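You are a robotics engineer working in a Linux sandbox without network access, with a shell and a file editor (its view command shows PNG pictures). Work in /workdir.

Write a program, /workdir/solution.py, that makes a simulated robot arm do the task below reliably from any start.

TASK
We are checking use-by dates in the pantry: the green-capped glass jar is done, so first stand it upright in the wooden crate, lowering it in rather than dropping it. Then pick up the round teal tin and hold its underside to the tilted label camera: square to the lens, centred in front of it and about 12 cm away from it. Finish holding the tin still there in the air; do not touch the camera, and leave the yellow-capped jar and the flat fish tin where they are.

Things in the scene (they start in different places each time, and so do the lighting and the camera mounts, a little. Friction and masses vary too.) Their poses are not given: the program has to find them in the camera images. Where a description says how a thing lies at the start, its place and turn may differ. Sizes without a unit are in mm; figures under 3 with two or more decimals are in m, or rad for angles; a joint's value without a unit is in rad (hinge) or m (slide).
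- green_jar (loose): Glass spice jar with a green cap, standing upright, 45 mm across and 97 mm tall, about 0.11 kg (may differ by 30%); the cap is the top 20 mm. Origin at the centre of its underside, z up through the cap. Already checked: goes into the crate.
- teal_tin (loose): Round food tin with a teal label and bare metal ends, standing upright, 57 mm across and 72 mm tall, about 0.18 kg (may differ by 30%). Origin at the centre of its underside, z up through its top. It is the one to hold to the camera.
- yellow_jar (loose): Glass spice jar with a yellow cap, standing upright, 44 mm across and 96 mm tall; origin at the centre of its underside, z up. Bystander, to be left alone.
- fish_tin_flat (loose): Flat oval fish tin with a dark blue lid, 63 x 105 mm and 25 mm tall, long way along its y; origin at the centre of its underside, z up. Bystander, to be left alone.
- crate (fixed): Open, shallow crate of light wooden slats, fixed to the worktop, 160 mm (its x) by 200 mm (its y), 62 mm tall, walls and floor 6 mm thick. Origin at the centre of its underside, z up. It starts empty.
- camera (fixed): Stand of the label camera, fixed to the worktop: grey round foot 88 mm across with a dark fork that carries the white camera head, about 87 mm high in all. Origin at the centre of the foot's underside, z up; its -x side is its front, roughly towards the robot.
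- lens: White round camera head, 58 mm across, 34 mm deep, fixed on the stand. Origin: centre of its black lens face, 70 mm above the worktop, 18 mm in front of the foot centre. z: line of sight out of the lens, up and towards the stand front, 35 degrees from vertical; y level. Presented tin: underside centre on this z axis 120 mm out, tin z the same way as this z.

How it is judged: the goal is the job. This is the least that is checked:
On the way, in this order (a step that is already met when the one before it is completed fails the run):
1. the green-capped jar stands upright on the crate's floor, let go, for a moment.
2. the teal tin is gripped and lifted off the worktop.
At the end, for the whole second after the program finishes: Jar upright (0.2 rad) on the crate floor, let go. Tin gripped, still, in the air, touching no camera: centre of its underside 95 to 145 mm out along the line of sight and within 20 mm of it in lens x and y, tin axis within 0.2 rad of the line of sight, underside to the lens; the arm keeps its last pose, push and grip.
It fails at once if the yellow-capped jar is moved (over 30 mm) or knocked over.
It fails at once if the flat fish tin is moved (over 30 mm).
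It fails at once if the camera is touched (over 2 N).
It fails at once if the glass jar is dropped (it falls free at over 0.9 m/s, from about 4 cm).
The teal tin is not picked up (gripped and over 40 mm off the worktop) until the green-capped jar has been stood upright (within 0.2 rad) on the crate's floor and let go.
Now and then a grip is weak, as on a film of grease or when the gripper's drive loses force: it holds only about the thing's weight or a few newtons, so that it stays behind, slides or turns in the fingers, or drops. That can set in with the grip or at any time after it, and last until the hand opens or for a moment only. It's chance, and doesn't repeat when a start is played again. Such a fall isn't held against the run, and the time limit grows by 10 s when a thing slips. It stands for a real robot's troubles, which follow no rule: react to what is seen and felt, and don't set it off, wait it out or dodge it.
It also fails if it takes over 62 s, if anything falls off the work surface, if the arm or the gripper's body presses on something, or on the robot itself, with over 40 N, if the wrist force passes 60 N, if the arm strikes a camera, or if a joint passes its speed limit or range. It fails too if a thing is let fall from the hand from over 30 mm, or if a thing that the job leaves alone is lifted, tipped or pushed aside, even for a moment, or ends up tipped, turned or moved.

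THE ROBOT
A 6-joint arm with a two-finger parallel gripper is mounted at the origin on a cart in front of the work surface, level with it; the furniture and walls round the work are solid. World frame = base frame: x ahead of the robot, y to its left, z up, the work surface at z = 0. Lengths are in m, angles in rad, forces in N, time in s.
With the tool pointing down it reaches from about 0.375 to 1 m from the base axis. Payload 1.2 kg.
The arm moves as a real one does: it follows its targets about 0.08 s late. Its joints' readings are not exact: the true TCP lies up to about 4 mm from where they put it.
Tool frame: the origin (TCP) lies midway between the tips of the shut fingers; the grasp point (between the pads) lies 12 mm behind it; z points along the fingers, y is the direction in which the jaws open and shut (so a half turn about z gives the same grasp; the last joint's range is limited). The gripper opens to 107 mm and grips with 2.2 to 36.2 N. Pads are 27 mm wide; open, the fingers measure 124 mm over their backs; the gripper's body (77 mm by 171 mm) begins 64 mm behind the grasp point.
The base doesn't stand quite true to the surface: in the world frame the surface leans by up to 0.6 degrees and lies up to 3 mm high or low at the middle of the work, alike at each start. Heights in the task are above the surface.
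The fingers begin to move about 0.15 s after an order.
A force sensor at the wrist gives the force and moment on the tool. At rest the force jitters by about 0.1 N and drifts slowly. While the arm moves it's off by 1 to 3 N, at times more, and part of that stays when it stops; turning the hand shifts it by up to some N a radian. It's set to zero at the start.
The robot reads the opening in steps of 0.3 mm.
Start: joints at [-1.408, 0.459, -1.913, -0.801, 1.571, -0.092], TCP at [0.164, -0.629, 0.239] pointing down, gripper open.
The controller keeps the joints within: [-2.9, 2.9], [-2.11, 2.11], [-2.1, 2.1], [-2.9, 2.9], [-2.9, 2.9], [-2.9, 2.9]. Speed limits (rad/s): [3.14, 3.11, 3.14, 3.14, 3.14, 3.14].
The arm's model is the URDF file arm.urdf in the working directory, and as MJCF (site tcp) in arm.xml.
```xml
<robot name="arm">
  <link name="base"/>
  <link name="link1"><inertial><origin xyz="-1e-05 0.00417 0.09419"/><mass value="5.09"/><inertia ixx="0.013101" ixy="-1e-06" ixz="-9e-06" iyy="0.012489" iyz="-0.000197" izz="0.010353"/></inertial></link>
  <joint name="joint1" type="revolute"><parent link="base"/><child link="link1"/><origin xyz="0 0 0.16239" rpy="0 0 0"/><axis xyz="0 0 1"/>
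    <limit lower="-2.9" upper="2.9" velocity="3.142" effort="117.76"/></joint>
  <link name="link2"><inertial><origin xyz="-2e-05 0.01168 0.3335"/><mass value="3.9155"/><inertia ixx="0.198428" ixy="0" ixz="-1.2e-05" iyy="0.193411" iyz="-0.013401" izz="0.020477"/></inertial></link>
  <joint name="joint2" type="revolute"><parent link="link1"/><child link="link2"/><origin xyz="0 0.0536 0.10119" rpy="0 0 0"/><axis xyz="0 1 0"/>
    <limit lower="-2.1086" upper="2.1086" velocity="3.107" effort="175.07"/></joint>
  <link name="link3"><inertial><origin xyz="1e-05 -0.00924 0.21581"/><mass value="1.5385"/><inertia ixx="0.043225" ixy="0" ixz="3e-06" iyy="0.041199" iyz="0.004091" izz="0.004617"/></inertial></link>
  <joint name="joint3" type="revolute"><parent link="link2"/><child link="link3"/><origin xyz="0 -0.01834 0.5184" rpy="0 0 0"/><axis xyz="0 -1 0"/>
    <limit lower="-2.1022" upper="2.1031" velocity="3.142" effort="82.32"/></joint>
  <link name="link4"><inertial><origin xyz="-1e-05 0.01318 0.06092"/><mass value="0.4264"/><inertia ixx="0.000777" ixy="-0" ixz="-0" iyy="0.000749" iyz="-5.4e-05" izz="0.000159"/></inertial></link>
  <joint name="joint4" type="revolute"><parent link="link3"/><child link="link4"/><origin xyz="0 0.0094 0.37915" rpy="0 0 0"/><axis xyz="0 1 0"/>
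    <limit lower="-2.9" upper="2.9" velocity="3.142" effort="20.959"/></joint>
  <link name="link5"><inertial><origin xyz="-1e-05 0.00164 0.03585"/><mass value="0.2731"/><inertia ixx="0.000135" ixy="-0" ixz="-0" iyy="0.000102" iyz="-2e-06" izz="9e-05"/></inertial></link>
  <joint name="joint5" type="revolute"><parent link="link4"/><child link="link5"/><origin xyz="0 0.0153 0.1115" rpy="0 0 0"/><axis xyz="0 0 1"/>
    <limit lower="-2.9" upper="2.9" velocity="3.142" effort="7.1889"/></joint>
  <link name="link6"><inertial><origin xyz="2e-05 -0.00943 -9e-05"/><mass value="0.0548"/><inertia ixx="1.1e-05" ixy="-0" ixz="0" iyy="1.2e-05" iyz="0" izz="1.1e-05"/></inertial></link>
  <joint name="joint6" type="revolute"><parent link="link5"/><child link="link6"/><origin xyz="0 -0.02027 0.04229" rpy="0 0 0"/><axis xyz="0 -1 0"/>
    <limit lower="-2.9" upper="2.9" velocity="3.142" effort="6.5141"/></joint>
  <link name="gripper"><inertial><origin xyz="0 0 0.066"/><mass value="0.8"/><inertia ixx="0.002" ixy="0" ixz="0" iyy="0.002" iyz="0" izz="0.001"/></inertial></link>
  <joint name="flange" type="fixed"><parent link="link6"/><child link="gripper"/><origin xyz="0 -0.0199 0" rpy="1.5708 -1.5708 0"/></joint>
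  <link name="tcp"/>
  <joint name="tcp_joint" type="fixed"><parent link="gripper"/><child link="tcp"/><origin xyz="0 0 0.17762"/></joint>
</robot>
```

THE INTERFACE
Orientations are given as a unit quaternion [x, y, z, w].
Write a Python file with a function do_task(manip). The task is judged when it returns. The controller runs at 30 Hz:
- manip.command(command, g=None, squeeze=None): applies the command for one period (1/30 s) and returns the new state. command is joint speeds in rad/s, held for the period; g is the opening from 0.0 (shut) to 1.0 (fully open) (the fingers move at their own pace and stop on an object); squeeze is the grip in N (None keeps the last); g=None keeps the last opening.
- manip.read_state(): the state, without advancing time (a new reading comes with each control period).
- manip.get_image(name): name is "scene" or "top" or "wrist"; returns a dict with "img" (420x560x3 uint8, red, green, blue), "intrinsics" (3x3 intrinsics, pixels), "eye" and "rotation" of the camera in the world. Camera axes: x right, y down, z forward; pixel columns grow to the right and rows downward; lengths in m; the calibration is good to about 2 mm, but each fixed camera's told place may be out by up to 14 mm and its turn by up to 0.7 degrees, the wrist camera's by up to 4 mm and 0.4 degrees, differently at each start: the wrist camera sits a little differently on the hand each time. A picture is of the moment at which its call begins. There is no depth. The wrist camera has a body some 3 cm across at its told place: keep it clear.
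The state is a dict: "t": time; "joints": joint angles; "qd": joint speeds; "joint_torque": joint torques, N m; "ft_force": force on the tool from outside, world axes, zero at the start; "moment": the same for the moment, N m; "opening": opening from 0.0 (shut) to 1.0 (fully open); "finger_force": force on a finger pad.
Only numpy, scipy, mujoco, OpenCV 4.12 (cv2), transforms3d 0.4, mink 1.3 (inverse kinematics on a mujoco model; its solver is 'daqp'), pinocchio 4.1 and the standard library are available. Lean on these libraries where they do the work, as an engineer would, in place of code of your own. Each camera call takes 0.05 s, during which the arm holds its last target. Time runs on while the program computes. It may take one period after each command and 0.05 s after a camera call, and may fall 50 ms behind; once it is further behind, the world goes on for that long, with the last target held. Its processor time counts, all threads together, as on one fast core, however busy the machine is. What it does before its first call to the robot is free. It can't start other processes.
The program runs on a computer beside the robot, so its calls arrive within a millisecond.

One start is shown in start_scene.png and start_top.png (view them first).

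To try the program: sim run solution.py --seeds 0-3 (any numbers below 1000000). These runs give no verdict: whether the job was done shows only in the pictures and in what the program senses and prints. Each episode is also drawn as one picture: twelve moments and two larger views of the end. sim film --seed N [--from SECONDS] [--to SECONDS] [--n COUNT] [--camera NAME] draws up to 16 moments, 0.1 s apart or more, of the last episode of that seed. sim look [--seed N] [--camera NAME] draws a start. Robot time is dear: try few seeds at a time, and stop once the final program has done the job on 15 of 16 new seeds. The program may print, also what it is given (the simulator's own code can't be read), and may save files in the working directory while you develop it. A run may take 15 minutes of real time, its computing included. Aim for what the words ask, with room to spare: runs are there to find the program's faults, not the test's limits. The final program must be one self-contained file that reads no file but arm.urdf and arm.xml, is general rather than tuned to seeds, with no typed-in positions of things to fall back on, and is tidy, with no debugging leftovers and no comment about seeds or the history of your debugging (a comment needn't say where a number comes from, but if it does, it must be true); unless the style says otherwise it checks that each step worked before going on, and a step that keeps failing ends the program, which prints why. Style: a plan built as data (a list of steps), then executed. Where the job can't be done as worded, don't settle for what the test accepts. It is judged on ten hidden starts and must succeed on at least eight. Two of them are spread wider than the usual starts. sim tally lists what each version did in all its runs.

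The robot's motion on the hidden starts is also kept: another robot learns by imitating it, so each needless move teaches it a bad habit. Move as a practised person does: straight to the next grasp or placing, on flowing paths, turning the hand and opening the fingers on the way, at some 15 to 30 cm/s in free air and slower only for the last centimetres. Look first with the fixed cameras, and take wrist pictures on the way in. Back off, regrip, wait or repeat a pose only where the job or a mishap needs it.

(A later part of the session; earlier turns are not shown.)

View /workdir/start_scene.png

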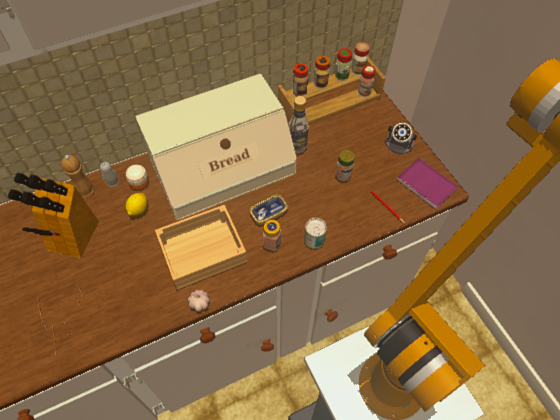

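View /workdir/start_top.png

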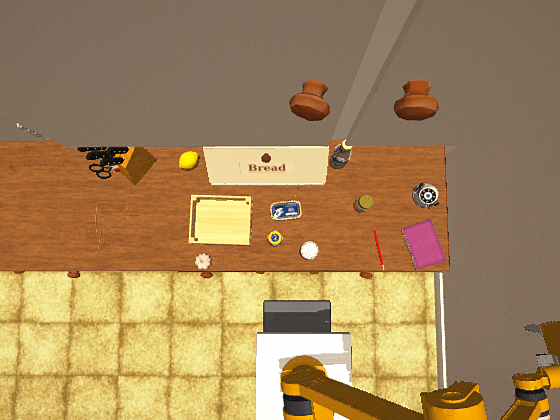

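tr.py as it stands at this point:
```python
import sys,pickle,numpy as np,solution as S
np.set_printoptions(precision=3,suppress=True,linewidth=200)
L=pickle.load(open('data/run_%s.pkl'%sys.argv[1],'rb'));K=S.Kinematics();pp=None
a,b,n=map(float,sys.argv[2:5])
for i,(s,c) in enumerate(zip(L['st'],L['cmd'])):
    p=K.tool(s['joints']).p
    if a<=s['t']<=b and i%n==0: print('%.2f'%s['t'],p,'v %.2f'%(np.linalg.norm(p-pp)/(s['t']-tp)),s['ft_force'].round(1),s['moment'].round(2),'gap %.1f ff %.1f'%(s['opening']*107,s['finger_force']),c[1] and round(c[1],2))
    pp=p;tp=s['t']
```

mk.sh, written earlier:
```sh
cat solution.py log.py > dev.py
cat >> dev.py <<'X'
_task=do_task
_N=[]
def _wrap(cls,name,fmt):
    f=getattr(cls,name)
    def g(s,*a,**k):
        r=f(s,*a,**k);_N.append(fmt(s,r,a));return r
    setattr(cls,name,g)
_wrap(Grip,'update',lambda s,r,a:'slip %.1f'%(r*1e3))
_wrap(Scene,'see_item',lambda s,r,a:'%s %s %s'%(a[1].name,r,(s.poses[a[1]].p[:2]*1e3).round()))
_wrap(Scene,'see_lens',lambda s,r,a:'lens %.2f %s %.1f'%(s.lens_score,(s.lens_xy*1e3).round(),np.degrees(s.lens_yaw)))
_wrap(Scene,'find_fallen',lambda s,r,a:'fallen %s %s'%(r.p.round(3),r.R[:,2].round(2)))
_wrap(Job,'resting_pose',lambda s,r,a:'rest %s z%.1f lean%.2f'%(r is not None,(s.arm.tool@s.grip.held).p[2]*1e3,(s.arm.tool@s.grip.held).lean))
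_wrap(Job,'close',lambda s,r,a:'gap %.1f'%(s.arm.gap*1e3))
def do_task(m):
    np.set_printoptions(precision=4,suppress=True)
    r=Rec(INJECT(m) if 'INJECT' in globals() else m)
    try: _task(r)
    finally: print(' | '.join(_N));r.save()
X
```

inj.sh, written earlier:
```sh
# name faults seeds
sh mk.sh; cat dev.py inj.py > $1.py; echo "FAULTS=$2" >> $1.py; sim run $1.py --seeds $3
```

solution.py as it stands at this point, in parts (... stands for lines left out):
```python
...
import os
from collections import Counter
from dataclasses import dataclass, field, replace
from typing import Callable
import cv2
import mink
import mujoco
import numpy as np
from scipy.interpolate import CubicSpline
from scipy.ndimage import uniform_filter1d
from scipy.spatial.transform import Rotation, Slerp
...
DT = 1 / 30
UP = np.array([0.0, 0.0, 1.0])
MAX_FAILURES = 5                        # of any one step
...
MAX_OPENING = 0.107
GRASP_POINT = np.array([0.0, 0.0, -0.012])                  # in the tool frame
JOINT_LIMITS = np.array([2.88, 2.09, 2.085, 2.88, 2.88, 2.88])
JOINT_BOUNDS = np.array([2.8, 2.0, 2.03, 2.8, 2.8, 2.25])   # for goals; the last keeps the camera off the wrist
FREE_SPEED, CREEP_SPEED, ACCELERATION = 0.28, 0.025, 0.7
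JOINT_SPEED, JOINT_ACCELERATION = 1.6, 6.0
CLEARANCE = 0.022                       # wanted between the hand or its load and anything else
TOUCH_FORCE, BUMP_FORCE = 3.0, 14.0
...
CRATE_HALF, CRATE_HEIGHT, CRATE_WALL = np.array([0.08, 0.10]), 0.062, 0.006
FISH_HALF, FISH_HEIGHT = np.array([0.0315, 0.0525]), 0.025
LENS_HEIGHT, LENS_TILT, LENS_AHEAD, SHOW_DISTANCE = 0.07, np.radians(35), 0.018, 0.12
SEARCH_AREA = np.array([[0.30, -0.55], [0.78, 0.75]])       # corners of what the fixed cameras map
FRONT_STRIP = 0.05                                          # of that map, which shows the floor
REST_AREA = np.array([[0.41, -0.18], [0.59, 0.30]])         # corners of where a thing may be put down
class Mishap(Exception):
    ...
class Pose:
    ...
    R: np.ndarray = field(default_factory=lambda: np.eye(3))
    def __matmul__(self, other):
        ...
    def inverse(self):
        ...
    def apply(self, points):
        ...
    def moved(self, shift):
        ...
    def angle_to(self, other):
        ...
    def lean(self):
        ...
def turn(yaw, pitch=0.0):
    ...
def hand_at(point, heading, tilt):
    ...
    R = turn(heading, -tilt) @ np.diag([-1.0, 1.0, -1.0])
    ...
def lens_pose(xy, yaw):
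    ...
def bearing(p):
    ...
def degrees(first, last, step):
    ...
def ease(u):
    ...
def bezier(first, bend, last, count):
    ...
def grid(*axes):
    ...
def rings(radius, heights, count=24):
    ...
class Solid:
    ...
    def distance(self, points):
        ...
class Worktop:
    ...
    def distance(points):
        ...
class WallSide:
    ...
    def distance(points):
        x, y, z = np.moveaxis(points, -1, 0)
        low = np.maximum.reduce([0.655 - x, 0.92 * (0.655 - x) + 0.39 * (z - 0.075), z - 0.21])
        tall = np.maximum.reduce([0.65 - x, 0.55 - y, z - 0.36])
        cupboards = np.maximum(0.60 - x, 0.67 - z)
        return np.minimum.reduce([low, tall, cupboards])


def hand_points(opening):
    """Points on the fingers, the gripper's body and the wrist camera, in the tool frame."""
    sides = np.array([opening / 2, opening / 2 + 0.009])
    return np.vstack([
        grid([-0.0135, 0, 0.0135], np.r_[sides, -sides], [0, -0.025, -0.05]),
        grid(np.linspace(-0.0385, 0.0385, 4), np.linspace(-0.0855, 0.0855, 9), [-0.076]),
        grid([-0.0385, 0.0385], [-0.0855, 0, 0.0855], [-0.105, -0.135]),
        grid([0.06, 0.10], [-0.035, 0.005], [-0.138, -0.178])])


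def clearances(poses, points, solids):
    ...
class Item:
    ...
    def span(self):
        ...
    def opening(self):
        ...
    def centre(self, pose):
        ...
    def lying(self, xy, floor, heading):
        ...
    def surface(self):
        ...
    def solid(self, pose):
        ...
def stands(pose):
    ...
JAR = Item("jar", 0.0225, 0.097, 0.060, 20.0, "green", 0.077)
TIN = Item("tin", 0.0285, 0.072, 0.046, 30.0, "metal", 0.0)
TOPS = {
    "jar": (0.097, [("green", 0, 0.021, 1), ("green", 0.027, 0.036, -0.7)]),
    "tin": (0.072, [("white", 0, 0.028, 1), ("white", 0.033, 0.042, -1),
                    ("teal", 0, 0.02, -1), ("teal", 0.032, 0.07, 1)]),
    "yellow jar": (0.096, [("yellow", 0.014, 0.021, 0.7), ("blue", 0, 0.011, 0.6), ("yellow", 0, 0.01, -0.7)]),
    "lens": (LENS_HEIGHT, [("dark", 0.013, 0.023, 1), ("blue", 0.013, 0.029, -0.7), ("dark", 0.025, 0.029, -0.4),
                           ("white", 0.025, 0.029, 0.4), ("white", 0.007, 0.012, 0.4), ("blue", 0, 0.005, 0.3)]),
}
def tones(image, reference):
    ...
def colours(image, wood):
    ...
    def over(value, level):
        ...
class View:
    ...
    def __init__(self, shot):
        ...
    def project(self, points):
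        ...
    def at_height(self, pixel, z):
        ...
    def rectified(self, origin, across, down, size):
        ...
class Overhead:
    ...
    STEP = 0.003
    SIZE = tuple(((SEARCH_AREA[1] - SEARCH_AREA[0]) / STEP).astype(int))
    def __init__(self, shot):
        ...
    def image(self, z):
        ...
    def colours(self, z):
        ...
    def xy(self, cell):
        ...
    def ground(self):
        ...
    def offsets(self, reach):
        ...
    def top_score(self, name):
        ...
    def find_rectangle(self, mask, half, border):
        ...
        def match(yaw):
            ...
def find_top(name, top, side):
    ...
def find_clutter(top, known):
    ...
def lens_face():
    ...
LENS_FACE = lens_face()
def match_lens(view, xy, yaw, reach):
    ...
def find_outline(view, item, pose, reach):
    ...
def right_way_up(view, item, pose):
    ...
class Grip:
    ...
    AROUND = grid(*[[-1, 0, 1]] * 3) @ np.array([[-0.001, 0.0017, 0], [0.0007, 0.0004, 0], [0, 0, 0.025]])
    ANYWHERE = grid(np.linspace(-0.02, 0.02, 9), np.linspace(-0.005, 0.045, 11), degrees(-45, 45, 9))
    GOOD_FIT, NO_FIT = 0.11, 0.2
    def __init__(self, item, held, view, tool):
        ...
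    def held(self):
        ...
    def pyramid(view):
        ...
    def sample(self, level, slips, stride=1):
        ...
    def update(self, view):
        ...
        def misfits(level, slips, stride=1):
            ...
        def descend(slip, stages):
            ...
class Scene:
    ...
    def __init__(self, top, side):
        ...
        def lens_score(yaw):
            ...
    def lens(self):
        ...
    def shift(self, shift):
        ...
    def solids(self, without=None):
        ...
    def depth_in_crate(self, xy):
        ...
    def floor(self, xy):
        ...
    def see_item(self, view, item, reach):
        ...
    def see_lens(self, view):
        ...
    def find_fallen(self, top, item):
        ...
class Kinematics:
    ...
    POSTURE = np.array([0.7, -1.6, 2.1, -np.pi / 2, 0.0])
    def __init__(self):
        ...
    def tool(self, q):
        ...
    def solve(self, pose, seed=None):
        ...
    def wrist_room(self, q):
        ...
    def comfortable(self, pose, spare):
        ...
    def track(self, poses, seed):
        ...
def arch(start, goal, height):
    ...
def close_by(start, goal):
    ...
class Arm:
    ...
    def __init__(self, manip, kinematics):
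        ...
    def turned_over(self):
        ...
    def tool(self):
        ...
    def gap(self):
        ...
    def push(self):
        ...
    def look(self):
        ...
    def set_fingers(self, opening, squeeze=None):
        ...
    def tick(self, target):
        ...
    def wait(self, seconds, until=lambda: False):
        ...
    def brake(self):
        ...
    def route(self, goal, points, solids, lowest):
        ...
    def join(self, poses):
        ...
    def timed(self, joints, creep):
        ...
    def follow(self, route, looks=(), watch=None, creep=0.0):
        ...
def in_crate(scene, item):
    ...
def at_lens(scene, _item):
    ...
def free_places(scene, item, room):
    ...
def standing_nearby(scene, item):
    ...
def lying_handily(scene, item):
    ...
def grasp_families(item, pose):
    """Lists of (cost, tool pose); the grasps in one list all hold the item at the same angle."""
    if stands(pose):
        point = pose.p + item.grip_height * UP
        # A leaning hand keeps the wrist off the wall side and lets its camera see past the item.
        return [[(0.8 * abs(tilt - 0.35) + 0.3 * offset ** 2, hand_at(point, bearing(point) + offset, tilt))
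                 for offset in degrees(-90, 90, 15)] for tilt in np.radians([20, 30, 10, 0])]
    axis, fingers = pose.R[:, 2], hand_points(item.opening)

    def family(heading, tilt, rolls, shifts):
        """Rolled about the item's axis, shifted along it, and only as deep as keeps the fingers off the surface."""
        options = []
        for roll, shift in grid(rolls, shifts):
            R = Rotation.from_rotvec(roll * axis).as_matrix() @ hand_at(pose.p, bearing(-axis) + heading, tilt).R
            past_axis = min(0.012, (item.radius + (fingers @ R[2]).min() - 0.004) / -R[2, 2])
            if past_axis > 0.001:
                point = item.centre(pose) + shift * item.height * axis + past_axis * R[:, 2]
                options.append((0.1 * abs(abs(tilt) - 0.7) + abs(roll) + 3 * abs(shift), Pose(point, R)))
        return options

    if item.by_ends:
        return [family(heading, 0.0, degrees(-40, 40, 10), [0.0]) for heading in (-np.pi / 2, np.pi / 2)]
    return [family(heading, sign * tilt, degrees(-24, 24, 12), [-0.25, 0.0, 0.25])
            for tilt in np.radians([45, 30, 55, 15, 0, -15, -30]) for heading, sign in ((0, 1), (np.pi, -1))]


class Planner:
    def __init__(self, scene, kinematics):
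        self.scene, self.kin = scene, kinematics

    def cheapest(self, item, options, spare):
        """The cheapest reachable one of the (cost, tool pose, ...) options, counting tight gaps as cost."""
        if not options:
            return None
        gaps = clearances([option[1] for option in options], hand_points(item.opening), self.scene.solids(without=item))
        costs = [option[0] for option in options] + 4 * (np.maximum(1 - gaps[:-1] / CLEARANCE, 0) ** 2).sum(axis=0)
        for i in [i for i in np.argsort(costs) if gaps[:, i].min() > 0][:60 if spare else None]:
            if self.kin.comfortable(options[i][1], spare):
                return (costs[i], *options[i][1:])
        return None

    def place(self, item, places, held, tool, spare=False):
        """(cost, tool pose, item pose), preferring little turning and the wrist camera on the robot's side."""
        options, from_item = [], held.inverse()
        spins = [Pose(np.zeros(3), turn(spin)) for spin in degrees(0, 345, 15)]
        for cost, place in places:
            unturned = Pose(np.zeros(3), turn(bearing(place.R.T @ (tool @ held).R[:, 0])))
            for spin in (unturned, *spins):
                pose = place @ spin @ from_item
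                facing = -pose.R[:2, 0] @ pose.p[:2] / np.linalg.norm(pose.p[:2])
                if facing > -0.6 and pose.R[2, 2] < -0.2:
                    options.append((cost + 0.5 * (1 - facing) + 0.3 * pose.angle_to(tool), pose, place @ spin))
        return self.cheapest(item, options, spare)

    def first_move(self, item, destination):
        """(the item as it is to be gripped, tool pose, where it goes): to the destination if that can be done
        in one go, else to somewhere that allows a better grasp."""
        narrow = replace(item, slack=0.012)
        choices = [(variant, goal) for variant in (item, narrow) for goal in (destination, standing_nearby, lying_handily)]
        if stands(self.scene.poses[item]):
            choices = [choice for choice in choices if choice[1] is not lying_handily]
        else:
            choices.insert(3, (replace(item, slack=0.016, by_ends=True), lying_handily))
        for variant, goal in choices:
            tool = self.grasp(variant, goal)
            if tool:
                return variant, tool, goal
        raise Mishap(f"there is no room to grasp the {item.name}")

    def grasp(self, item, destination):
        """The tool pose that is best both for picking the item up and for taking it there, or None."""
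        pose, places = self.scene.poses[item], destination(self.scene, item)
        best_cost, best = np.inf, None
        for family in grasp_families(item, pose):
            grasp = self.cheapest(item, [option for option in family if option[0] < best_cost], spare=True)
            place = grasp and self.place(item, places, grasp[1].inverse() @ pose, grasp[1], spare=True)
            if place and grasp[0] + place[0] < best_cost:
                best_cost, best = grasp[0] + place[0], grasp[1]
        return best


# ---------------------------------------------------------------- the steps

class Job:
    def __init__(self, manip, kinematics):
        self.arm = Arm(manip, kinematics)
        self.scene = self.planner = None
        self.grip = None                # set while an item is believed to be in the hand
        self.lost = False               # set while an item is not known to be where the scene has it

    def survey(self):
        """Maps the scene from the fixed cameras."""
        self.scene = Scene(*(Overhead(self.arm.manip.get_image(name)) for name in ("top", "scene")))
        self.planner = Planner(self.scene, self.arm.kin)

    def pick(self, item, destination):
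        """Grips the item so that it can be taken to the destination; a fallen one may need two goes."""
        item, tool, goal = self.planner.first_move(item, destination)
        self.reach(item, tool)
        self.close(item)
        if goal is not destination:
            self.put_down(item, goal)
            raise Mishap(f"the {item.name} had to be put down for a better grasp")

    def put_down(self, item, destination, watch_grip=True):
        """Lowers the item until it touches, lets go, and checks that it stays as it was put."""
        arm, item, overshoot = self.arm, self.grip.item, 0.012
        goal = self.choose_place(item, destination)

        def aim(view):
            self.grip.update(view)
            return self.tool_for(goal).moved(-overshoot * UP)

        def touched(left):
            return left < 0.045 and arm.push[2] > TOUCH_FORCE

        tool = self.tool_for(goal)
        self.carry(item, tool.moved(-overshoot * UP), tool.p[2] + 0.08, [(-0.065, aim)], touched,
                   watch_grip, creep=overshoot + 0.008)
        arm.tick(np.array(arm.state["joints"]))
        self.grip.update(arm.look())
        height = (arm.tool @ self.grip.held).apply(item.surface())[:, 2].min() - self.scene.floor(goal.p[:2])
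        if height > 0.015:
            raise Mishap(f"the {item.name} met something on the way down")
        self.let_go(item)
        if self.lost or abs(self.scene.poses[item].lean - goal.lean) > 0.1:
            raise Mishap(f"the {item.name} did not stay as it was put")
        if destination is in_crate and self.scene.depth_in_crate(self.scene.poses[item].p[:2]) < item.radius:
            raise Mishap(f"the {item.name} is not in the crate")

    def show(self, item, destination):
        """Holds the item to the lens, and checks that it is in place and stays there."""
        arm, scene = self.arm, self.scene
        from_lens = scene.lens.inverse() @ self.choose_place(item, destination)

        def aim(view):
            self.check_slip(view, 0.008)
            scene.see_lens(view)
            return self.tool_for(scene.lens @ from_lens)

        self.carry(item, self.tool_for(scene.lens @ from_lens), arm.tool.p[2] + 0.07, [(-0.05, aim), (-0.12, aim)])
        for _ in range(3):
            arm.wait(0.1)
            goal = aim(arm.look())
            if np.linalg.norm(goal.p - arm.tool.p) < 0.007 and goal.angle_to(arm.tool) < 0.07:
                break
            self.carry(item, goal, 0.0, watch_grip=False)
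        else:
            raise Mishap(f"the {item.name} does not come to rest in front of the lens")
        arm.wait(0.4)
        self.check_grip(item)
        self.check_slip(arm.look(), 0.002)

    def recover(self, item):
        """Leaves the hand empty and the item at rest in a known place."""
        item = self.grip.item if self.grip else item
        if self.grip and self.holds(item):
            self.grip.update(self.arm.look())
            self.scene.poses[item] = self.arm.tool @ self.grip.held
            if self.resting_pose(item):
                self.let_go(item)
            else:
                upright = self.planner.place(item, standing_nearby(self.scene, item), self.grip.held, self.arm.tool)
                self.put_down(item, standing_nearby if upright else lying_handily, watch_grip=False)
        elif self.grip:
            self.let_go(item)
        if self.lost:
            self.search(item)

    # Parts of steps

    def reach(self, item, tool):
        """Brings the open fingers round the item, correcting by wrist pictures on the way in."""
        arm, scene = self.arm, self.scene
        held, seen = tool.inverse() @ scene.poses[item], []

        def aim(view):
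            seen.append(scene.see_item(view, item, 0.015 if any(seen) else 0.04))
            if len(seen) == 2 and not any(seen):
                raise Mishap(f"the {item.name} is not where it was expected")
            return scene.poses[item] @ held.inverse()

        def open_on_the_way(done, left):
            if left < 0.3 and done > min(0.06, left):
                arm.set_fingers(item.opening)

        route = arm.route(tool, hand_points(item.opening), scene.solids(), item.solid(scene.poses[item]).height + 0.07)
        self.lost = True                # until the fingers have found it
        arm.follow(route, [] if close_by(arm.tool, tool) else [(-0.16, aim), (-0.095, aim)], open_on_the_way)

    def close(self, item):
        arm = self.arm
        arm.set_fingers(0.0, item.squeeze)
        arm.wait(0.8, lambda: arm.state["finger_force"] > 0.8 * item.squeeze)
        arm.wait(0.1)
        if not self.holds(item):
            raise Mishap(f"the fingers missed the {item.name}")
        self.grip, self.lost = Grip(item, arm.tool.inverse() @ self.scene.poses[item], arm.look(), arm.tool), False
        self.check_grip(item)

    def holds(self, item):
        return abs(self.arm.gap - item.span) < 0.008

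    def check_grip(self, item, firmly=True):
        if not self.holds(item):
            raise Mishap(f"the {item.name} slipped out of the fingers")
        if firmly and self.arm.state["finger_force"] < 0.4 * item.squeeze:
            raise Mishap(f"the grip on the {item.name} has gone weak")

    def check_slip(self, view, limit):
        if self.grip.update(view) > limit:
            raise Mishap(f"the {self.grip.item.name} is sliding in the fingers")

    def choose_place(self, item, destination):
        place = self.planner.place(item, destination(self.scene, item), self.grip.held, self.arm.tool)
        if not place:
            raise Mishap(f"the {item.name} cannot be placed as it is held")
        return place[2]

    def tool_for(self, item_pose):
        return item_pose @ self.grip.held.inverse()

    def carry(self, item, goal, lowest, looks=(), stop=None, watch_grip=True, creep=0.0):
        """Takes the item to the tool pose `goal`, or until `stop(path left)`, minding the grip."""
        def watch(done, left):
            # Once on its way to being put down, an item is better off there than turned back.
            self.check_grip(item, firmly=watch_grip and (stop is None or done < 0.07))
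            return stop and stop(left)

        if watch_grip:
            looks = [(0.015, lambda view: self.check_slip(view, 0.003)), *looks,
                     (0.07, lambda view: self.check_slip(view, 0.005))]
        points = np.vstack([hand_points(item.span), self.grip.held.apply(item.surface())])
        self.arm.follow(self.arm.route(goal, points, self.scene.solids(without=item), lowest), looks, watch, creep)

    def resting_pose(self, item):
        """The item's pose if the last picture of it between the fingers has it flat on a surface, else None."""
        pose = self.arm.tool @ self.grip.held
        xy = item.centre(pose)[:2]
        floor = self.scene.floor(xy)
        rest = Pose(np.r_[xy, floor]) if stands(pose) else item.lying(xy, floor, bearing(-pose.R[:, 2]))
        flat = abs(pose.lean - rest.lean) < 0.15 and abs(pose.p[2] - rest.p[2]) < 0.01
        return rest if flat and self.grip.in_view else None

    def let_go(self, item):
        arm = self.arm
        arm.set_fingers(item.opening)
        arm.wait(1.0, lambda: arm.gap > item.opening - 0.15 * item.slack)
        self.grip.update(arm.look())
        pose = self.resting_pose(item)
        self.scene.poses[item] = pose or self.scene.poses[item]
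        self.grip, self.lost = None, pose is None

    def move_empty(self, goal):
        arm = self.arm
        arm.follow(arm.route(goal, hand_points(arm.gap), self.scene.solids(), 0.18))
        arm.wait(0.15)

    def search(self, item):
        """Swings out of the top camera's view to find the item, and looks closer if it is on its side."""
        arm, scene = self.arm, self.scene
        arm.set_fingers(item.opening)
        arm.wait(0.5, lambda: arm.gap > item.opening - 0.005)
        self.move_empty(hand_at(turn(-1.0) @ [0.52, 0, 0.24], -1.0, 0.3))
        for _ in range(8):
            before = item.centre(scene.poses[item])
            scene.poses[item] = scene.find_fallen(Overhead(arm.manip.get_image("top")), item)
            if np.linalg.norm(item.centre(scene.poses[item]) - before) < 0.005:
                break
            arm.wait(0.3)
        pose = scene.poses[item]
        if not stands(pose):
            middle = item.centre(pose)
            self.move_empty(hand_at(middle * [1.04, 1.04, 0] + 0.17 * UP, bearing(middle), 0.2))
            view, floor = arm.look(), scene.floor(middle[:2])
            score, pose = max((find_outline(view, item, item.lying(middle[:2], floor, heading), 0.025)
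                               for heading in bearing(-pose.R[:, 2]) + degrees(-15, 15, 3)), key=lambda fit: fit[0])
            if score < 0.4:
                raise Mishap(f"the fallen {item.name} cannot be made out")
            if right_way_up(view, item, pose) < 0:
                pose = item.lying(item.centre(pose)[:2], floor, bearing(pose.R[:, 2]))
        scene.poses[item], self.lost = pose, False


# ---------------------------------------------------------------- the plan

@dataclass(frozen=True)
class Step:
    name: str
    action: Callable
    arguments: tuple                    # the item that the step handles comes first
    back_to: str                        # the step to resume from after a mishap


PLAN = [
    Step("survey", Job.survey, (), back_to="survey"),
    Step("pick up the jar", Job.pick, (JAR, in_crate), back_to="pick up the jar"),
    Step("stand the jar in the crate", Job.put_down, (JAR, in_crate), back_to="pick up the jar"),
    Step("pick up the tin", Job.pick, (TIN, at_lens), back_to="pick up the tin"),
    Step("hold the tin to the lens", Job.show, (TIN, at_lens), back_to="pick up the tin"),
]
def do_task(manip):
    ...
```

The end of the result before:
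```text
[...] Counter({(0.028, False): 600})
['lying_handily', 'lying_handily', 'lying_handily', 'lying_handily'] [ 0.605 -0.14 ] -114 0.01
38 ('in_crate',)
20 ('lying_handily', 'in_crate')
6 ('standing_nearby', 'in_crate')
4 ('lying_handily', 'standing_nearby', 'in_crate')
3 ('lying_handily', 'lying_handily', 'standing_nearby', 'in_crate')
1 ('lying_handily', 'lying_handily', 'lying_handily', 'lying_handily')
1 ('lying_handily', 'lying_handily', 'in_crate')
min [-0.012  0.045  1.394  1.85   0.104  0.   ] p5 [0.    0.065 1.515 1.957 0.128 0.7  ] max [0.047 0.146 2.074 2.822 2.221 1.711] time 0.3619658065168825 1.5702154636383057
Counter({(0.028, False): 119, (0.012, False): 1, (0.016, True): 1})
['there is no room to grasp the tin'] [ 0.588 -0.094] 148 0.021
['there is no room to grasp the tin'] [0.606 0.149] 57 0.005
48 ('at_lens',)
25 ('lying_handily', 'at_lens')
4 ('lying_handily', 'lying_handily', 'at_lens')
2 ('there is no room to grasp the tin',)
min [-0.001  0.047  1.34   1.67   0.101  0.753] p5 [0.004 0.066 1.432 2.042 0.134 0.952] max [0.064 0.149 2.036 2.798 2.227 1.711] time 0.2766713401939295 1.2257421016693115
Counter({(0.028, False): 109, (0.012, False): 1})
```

```bash
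cd /workdir; sh inj.sh fa "[(2,1.15,'loose',.4)]" 11,2; sh inj.sh fb "[(1,.85,'loose',.4)]" 5,7
```

```text
seed 11: ran (18.02 s, 0.17 s of it while the program computed)
  peaks (forces smoothed over 0.04 s; joint_speed as a share of its limit): {'wrist_N': 11.4, 'joint_speed': 0.52}
  printed:
    12.3 s, hold the tin to the lens: the tin is sliding in the fingers
    16.7 s: done
    jar True [514.  25.] | jar True [513.  22.] | gap 44.4 | slip 0.0 | slip 0.0 | slip 0.0 | slip 0.8 | slip 0.0 | rest True z6.3 lean0.00 | tin True [415. 159.] | tin True [415. 162.] | gap 57.1 | slip 7.8 | slip 12.7 | rest True z1.6 lean0.00 | slip 1.1 | rest True z0.5 lean0.00 | gap 57.1 | slip 0.0 | slip 0.0 | slip 0.0 | lens 0.64 [ 669. -199.] -41.3 | slip 0.0 | lens 0.71 [ 666. -197.] -41.3 | slip 0.0 | lens 0.84 [ 662. -193.] -41.3 | slip 0.0
    LOG data/run_f9e072.pkl
seed 2: ran (22.25 s, 0.87 s of it while the program computed)
  peaks (forces smoothed over 0.04 s; joint_speed as a share of its limit): {'wrist_N': 12.4, 'joint_speed': 0.52}
  printed:
    14.2 s, hold the tin to the lens: the tin is sliding in the fingers
    14.4 s, recover: the tin slipped out of the fingers
    20.3 s, pick up the tin: there is no room to grasp the tin
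    20.3 s, pick up the tin: there is no room to grasp the tin
    20.3 s, pick up the tin: there is no room to grasp the tin
    20.3 s, pick up the tin: there is no room to grasp the tin
    20.3 s, pick up the tin: there is no room to grasp the tin
    Giving up: 'pick up the tin' failed 5 times.
    jar True [555.  68.] | jar True [555.  68.] | gap 44.1 | slip 0.0 | slip 0.0 | slip 0.0 | slip 0.0 | slip 0.0 | rest True z6.9 lean0.00 | tin True [475.  26.] | tin True [475.  28.] | gap 57.1 | slip 0.0 | slip 0.0 | slip inf | slip inf | rest False z146.4 lean0.51 | slip inf | rest False z146.3 lean0.51 | fallen [ 0.668 -0.179  0.028] [-0.98  0.21  0.  ] | fallen [ 0.668 -0.179  0.028] [-0.98  0.21  0.  ]
    LOG data/run_84940b.pkl
seed 2 drawn, picture: /workdir/pics/film_46_2.png
seed 11 drawn, picture: /workdir/pics/film_46_11.png
2 run
seed 5: ran (17.1 s, 0.13 s of it while the program computed)
  peaks (forces smoothed over 0.04 s; joint_speed as a share of its limit): {'wrist_N': 11.88, 'joint_speed': 0.52}
  printed:
    5.8 s, stand the jar in the crate: the grip on the jar has gone weak
    15.8 s: done
    jar True [ 470. -125.] | jar True [ 469. -124.] | gap 44.4 | slip 0.8 | rest True z1.7 lean0.00 | slip 0.9 | rest True z1.7 lean0.01 | gap 44.1 | slip 0.0 | slip 0.0 | slip 0.0 | slip 0.0 | slip 0.8 | rest True z6.2 lean0.00 | tin True [561. -36.] | tin True [560. -36.] | gap 57.1 | slip 0.0 | slip 0.0 | slip 0.0 | lens 0.83 [ 603. -221.] -32.5 | slip 0.0 | lens 0.84 [ 602. -220.] -32.5 | slip 0.0 | lens 0.86 [ 602. -220.] -34.0 | slip 0.0
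    LOG data/run_670296.pkl
seed 7: ran (26.43 s, 0.45 s of it while the program computed)
  peaks (forces smoothed over 0.04 s; joint_speed as a share of its limit): {'wrist_N': 10.06, 'joint_speed': 0.52}
  printed:
    7.3 s, stand the jar in the crate: the jar slipped out of the fingers
    25.1 s: done
    jar True [499. -91.] | jar True [500. -92.] | gap 44.4 | slip 0.0 | slip 0.0 | slip inf | rest False z126.0 lean0.00 | fallen [ 0.505 -0.028  0.   ] [0. 0. 1.] | fallen [ 0.505 -0.028  0.   ] [0. 0. 1.] | jar True [503. -27.] | jar True [504. -27.] | gap 44.1 | slip 0.0 | slip 0.0 | slip 0.0 | slip 0.0 | slip 0.0 | rest True z7.2 lean0.00 | tin True [578.  38.] | tin True [577.  38.] | gap 57.1 | slip 0.0 | slip 0.0 | slip 0.0 | lens 0.86 [ 671. -275.] -44.6 | slip 0.0 | lens 0.88 [ 670. -273.] -44.6 | slip 0.0 | lens 0.89 [ 668. -271.] -43.1 | slip 0.0
    LOG data/run_fcae90.pkl
seed 5 drawn, picture: /workdir/pics/film_48_5.png
seed 7 drawn, picture: /workdir/pics/film_48_7.png
2 run
```

```bash
cd /workdir; python3 tr.py 670296 5.2 7.2 2; python3 - <<'E'
s=open('solution.py').read()
a=s.index("        low = np.maximum.reduce");b=s.index("def hand_points")
s=s[:a]+'''        parts = [[0.655 - x, 0.92 * (0.655 - x) + 0.39 * (z - 0.075), -0.08 - y, z - 0.21],     # bread bin
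                 [0.69 - x, -0.15 - y, z - 0.21],                                               # bottle
                 [0.79 - x, z - 0.21],                                                          # spice rack
                 [0.65 - x, 0.55 - y, z - 0.36],                                                # knife block
                 [0.60 - x, 0.67 - z]]                                                          # cupboards
        return np.minimum.reduce([np.maximum.reduce(faces) for faces in parts])


'''+s[b:]
open('solution.py','w').write(s)
E
cat > top.py <<'E'
_did=set()
def topple(job,item,_d):
    if item.name in _did: return
    _did.add(item.name);sc=job.scene;a=job.arm
    for h in DIRS[item.name]:
        R=turn(h,-.95);low=(item.surface()@R[2]).min()
        places=[(c+20*abs(xy[0]-.5),Pose(np.r_[xy,.004-low]+.03*np.r_[np.cos(h),np.sin(h),0],R)) for c,xy in free_places(sc,item,.075)]
        p=job.planner.place(item,places,job.grip.held,a.tool)
        if p: break
    else: print('cannot topple');return
    print('topple',item.name,h,p[2].p)
    job.carry(item,p[1],.15,watch_grip=False);a.wait(.1);a.set_fingers(.1);a.wait(.7);job.grip=None;job.lost=True
    sc.poses[item]=item.lying(item.centre(p[2])[:2],0,h)
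    raise Mishap('toppled')
PLAN.insert(4,Step('t2',topple,(TIN,0),'pick up the tin'));PLAN.insert(2,Step('t1',topple,(JAR,0),'pick up the jar'))
E
sh mk.sh; (cat dev.py top.py; echo "DIRS=dict(jar=[.3,0,-.5],tin=[-1.6,-1.2,-.8,0])")>fa.py; (cat dev.py top.py; echo "DIRS=dict(jar=[2.6,2.2,1.8,1.2],tin=[3.1,2.6,2.2,1.8,1.2])")>fb.py; sim run fa.py --seeds 0; sim run fb.py --seeds 9
```

```text
5.23 [ 0.473 -0.126  0.049] v 0.01 [ 1.3 -1.8  0.2] [-0.04  0.17 -0.01] gap 72.9 ff 0.0 0.0
5.30 [ 0.473 -0.126  0.049] v 0.00 [ 1.3 -1.7  0.3] [-0.03  0.15 -0.01] gap 72.9 ff 0.0 0.0
5.37 [ 0.473 -0.126  0.049] v 0.00 [ 1.1 -1.9  0.4] [-0.03  0.15 -0.01] gap 72.1 ff 0.0 0.0
5.43 [ 0.473 -0.126  0.049] v 0.00 [ 1.2 -1.8  0.8] [-0.03  0.15 -0.01] gap 63.0 ff 0.0 0.0
5.50 [ 0.473 -0.126  0.049] v 0.00 [ 1.3 -1.7  0.6] [-0.03  0.17 -0.01] gap 50.3 ff 0.0 0.0
5.57 [ 0.473 -0.126  0.049] v 0.00 [ 1.2 -2.1  0.6] [-0.04  0.15 -0.01] gap 44.4 ff 20.0 0.0
5.63 [ 0.473 -0.126  0.049] v 0.00 [ 1.1 -1.7  0.6] [-0.03  0.14  0.01] gap 44.4 ff 20.0 0.0
5.75 [ 0.473 -0.126  0.049] v 0.00 [ 1.3 -1.7  0.4] [-0.04  0.15 -0.01] gap 44.4 ff 11.2 0.0
5.82 [ 0.473 -0.126  0.049] v 0.00 [ 1.1 -2.2  0.2] [-0.03  0.2  -0.01] gap 44.7 ff 5.7 0.0
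5.93 [ 0.473 -0.126  0.05 ] v 0.00 [ 1.  -1.8  0.3] [-0.02  0.18 -0.01] gap 44.7 ff 5.5 0.68
6.00 [ 0.473 -0.126  0.05 ] v 0.00 [ 1.1 -1.9  0.3] [-0.03  0.17 -0.  ] gap 44.7 ff 5.5 0.68
6.07 [ 0.473 -0.126  0.05 ] v 0.00 [ 1.1 -2.   0.4] [-0.02  0.16 -0.02] gap 49.2 ff 0.0 0.68
6.13 [ 0.473 -0.126  0.05 ] v 0.00 [ 1.2 -1.8  0.5] [-0.03  0.17 -0.01] gap 60.8 ff 0.0 0.68
6.20 [ 0.473 -0.126  0.05 ] v 0.00 [ 1.  -1.8  0.3] [-0.03  0.17 -0.01] gap 69.8 ff 0.0 0.68
6.32 [ 0.473 -0.126  0.05 ] v 0.00 [ 1.  -1.7  0.3] [-0.02  0.15 -0.  ] gap 72.6 ff 0.0 0.68
6.38 [ 0.473 -0.126  0.05 ] v 0.00 [ 1.3 -1.8  0.4] [-0.02  0.16  0.  ] gap 72.9 ff 0.0 0.68
6.45 [ 0.473 -0.125  0.05 ] v 0.01 [ 1.2 -1.9  0.2] [-0.02  0.16  0.  ] gap 72.9 ff 0.0 0.68
6.52 [ 0.472 -0.125  0.05 ] v 0.01 [ 1.2 -1.6  0.2] [-0.02  0.16  0.  ] gap 72.9 ff 0.0 0.0
6.58 [ 0.472 -0.125  0.05 ] v 0.00 [ 1.2 -1.6  0.6] [-0.03  0.16 -0.01] gap 72.9 ff 0.0 0.0
6.65 [ 0.472 -0.125  0.049] v 0.00 [ 1.5 -1.6  0.4] [-0.03  0.15 -0.01] gap 72.1 ff 0.0 0.0
6.72 [ 0.472 -0.125  0.049] v 0.00 [ 1.1 -2.   0.5] [-0.03  0.15 -0.  ] gap 63.0 ff 0.0 0.0
6.78 [ 0.472 -0.125  0.049] v 0.00 [ 1.2 -1.7  0.4] [-0.03  0.15  0.  ] gap 50.3 ff 0.0 0.0
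6.85 [ 0.472 -0.125  0.049] v 0.00 [ 1.5 -1.8  2.2] [-0.11  0.03 -0.01] gap 44.1 ff 20.0 0.0
6.92 [ 0.472 -0.125  0.049] v 0.00 [ 1.3 -1.9  2. ] [-0.1   0.04 -0.02] gap 44.1 ff 20.0 0.0
7.03 [ 0.472 -0.125  0.049] v 0.00 [ 1.1 -1.9  2.1] [-0.1   0.04 -0.01] gap 44.1 ff 20.0 0.0
7.10 [ 0.472 -0.125  0.049] v 0.00 [ 1.6 -1.9 -0.1] [-0.05  0.15 -0.  ] gap 44.1 ff 20.0 0.0
7.17 [ 0.472 -0.125  0.05 ] v 0.03 [ 0.5 -1.6 -0.8] [-0.02  0.21 -0.01] gap 44.1 ff 20.0 0.0
seed 0: ran (39.85 s, 0.33 s of it while the program computed)
  peaks (forces smoothed over 0.04 s; joint_speed as a share of its limit): {'wrist_N': 10.11, 'joint_speed': 0.52}
  printed:
    topple jar 0.3 [0.5587 0.1289 0.0223]
    9.6 s, t1: toppled
    topple tin -1.6 [0.4991 0.09   0.0272]
    25.9 s, t2: toppled
    38.5 s: done
    jar True [579. 164.] | jar True [580. 164.] | gap 44.4 | fallen [0.546 0.122 0.   ] [0. 0. 1.] | fallen [0.546 0.122 0.   ] [0. 0. 1.] | jar True [547. 120.] | jar True [548. 120.] | gap 43.8 | slip 0.0 | slip 0.0 | slip 0.0 | slip 0.0 | slip 1.1 | rest True z6.3 lean0.01 | tin True [430. 192.] | tin True [430. 193.] | gap 57.1 | fallen [0.558 0.183 0.028] [-0.34 -0.94  0.  ] | fallen [0.558 0.183 0.028] [-0.34 -0.94  0.  ] | tin True [561. 182.] | gap 57.1 | slip 3.0 | slip 1.0 | slip 0.8 | lens 0.93 [ 632. -243.] -48.6 | slip 0.8 | lens 0.93 [ 632. -243.] -48.6 | slip 1.2 | lens 0.93 [ 632. -243.] -48.6 | slip 0.4
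    LOG data/run_3991f2.pkl
seed 0 drawn, picture: /workdir/pics/film_49_0.png
1 run
seed 9: ran (40.19 s, 1.56 s of it while the program computed)
  peaks (forces smoothed over 0.04 s; joint_speed as a share of its limit): {'wrist_N': 10.07, 'joint_speed': 0.52}
  printed:
    topple jar 2.2 [0.4182 0.1941 0.0223]
    9.1 s, t1: toppled
    23.0 s, pick up the jar: the jar did not stay as it was put
    34.5 s, pick up the jar: the jar had to be put down for a better grasp
    35.9 s, pick up the jar: the jar had to be put down for a better grasp
    37.4 s, pick up the jar: the jar had to be put down for a better grasp
    38.8 s, pick up the jar: the jar had to be put down for a better grasp
    Giving up: 'pick up the jar' failed 5 times.
    jar True [436. 171.] | jar True [436. 170.] | gap 43.5 | fallen [0.633 0.272 0.022] [-0.72  0.69  0.  ] | fallen [0.633 0.272 0.022] [-0.72  0.69  0.  ] | jar True [565. 339.] | jar True [564. 337.] | gap 43.2 | slip 0.0 | slip 0.0 | slip 9.7 | slip 0.8 | slip 48.5 | rest False z-15.5 lean1.65 | fallen [0.55  0.168 0.022] [-0.37  0.93  0.  ] | fallen [0.55  0.168 0.022] [-0.37  0.93  0.  ] | jar True [513. 258.] | gap 44.1 | slip 0.0 | slip 0.0 | rest True z22.7 lean1.57 | gap 44.1 | slip 0.0 | slip 1.5 | rest True z24.2 lean1.59 | gap 44.1 | slip 0.0 | slip 0.0 | rest True z22.7 lean1.57 | gap 44.1 | slip 0.0 | slip 0.5 | rest True z23.4 lean1.58
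    LOG data/run_0af41a.pkl
seed 9 drawn, picture: /workdir/pics/film_50_9.png
1 run
```

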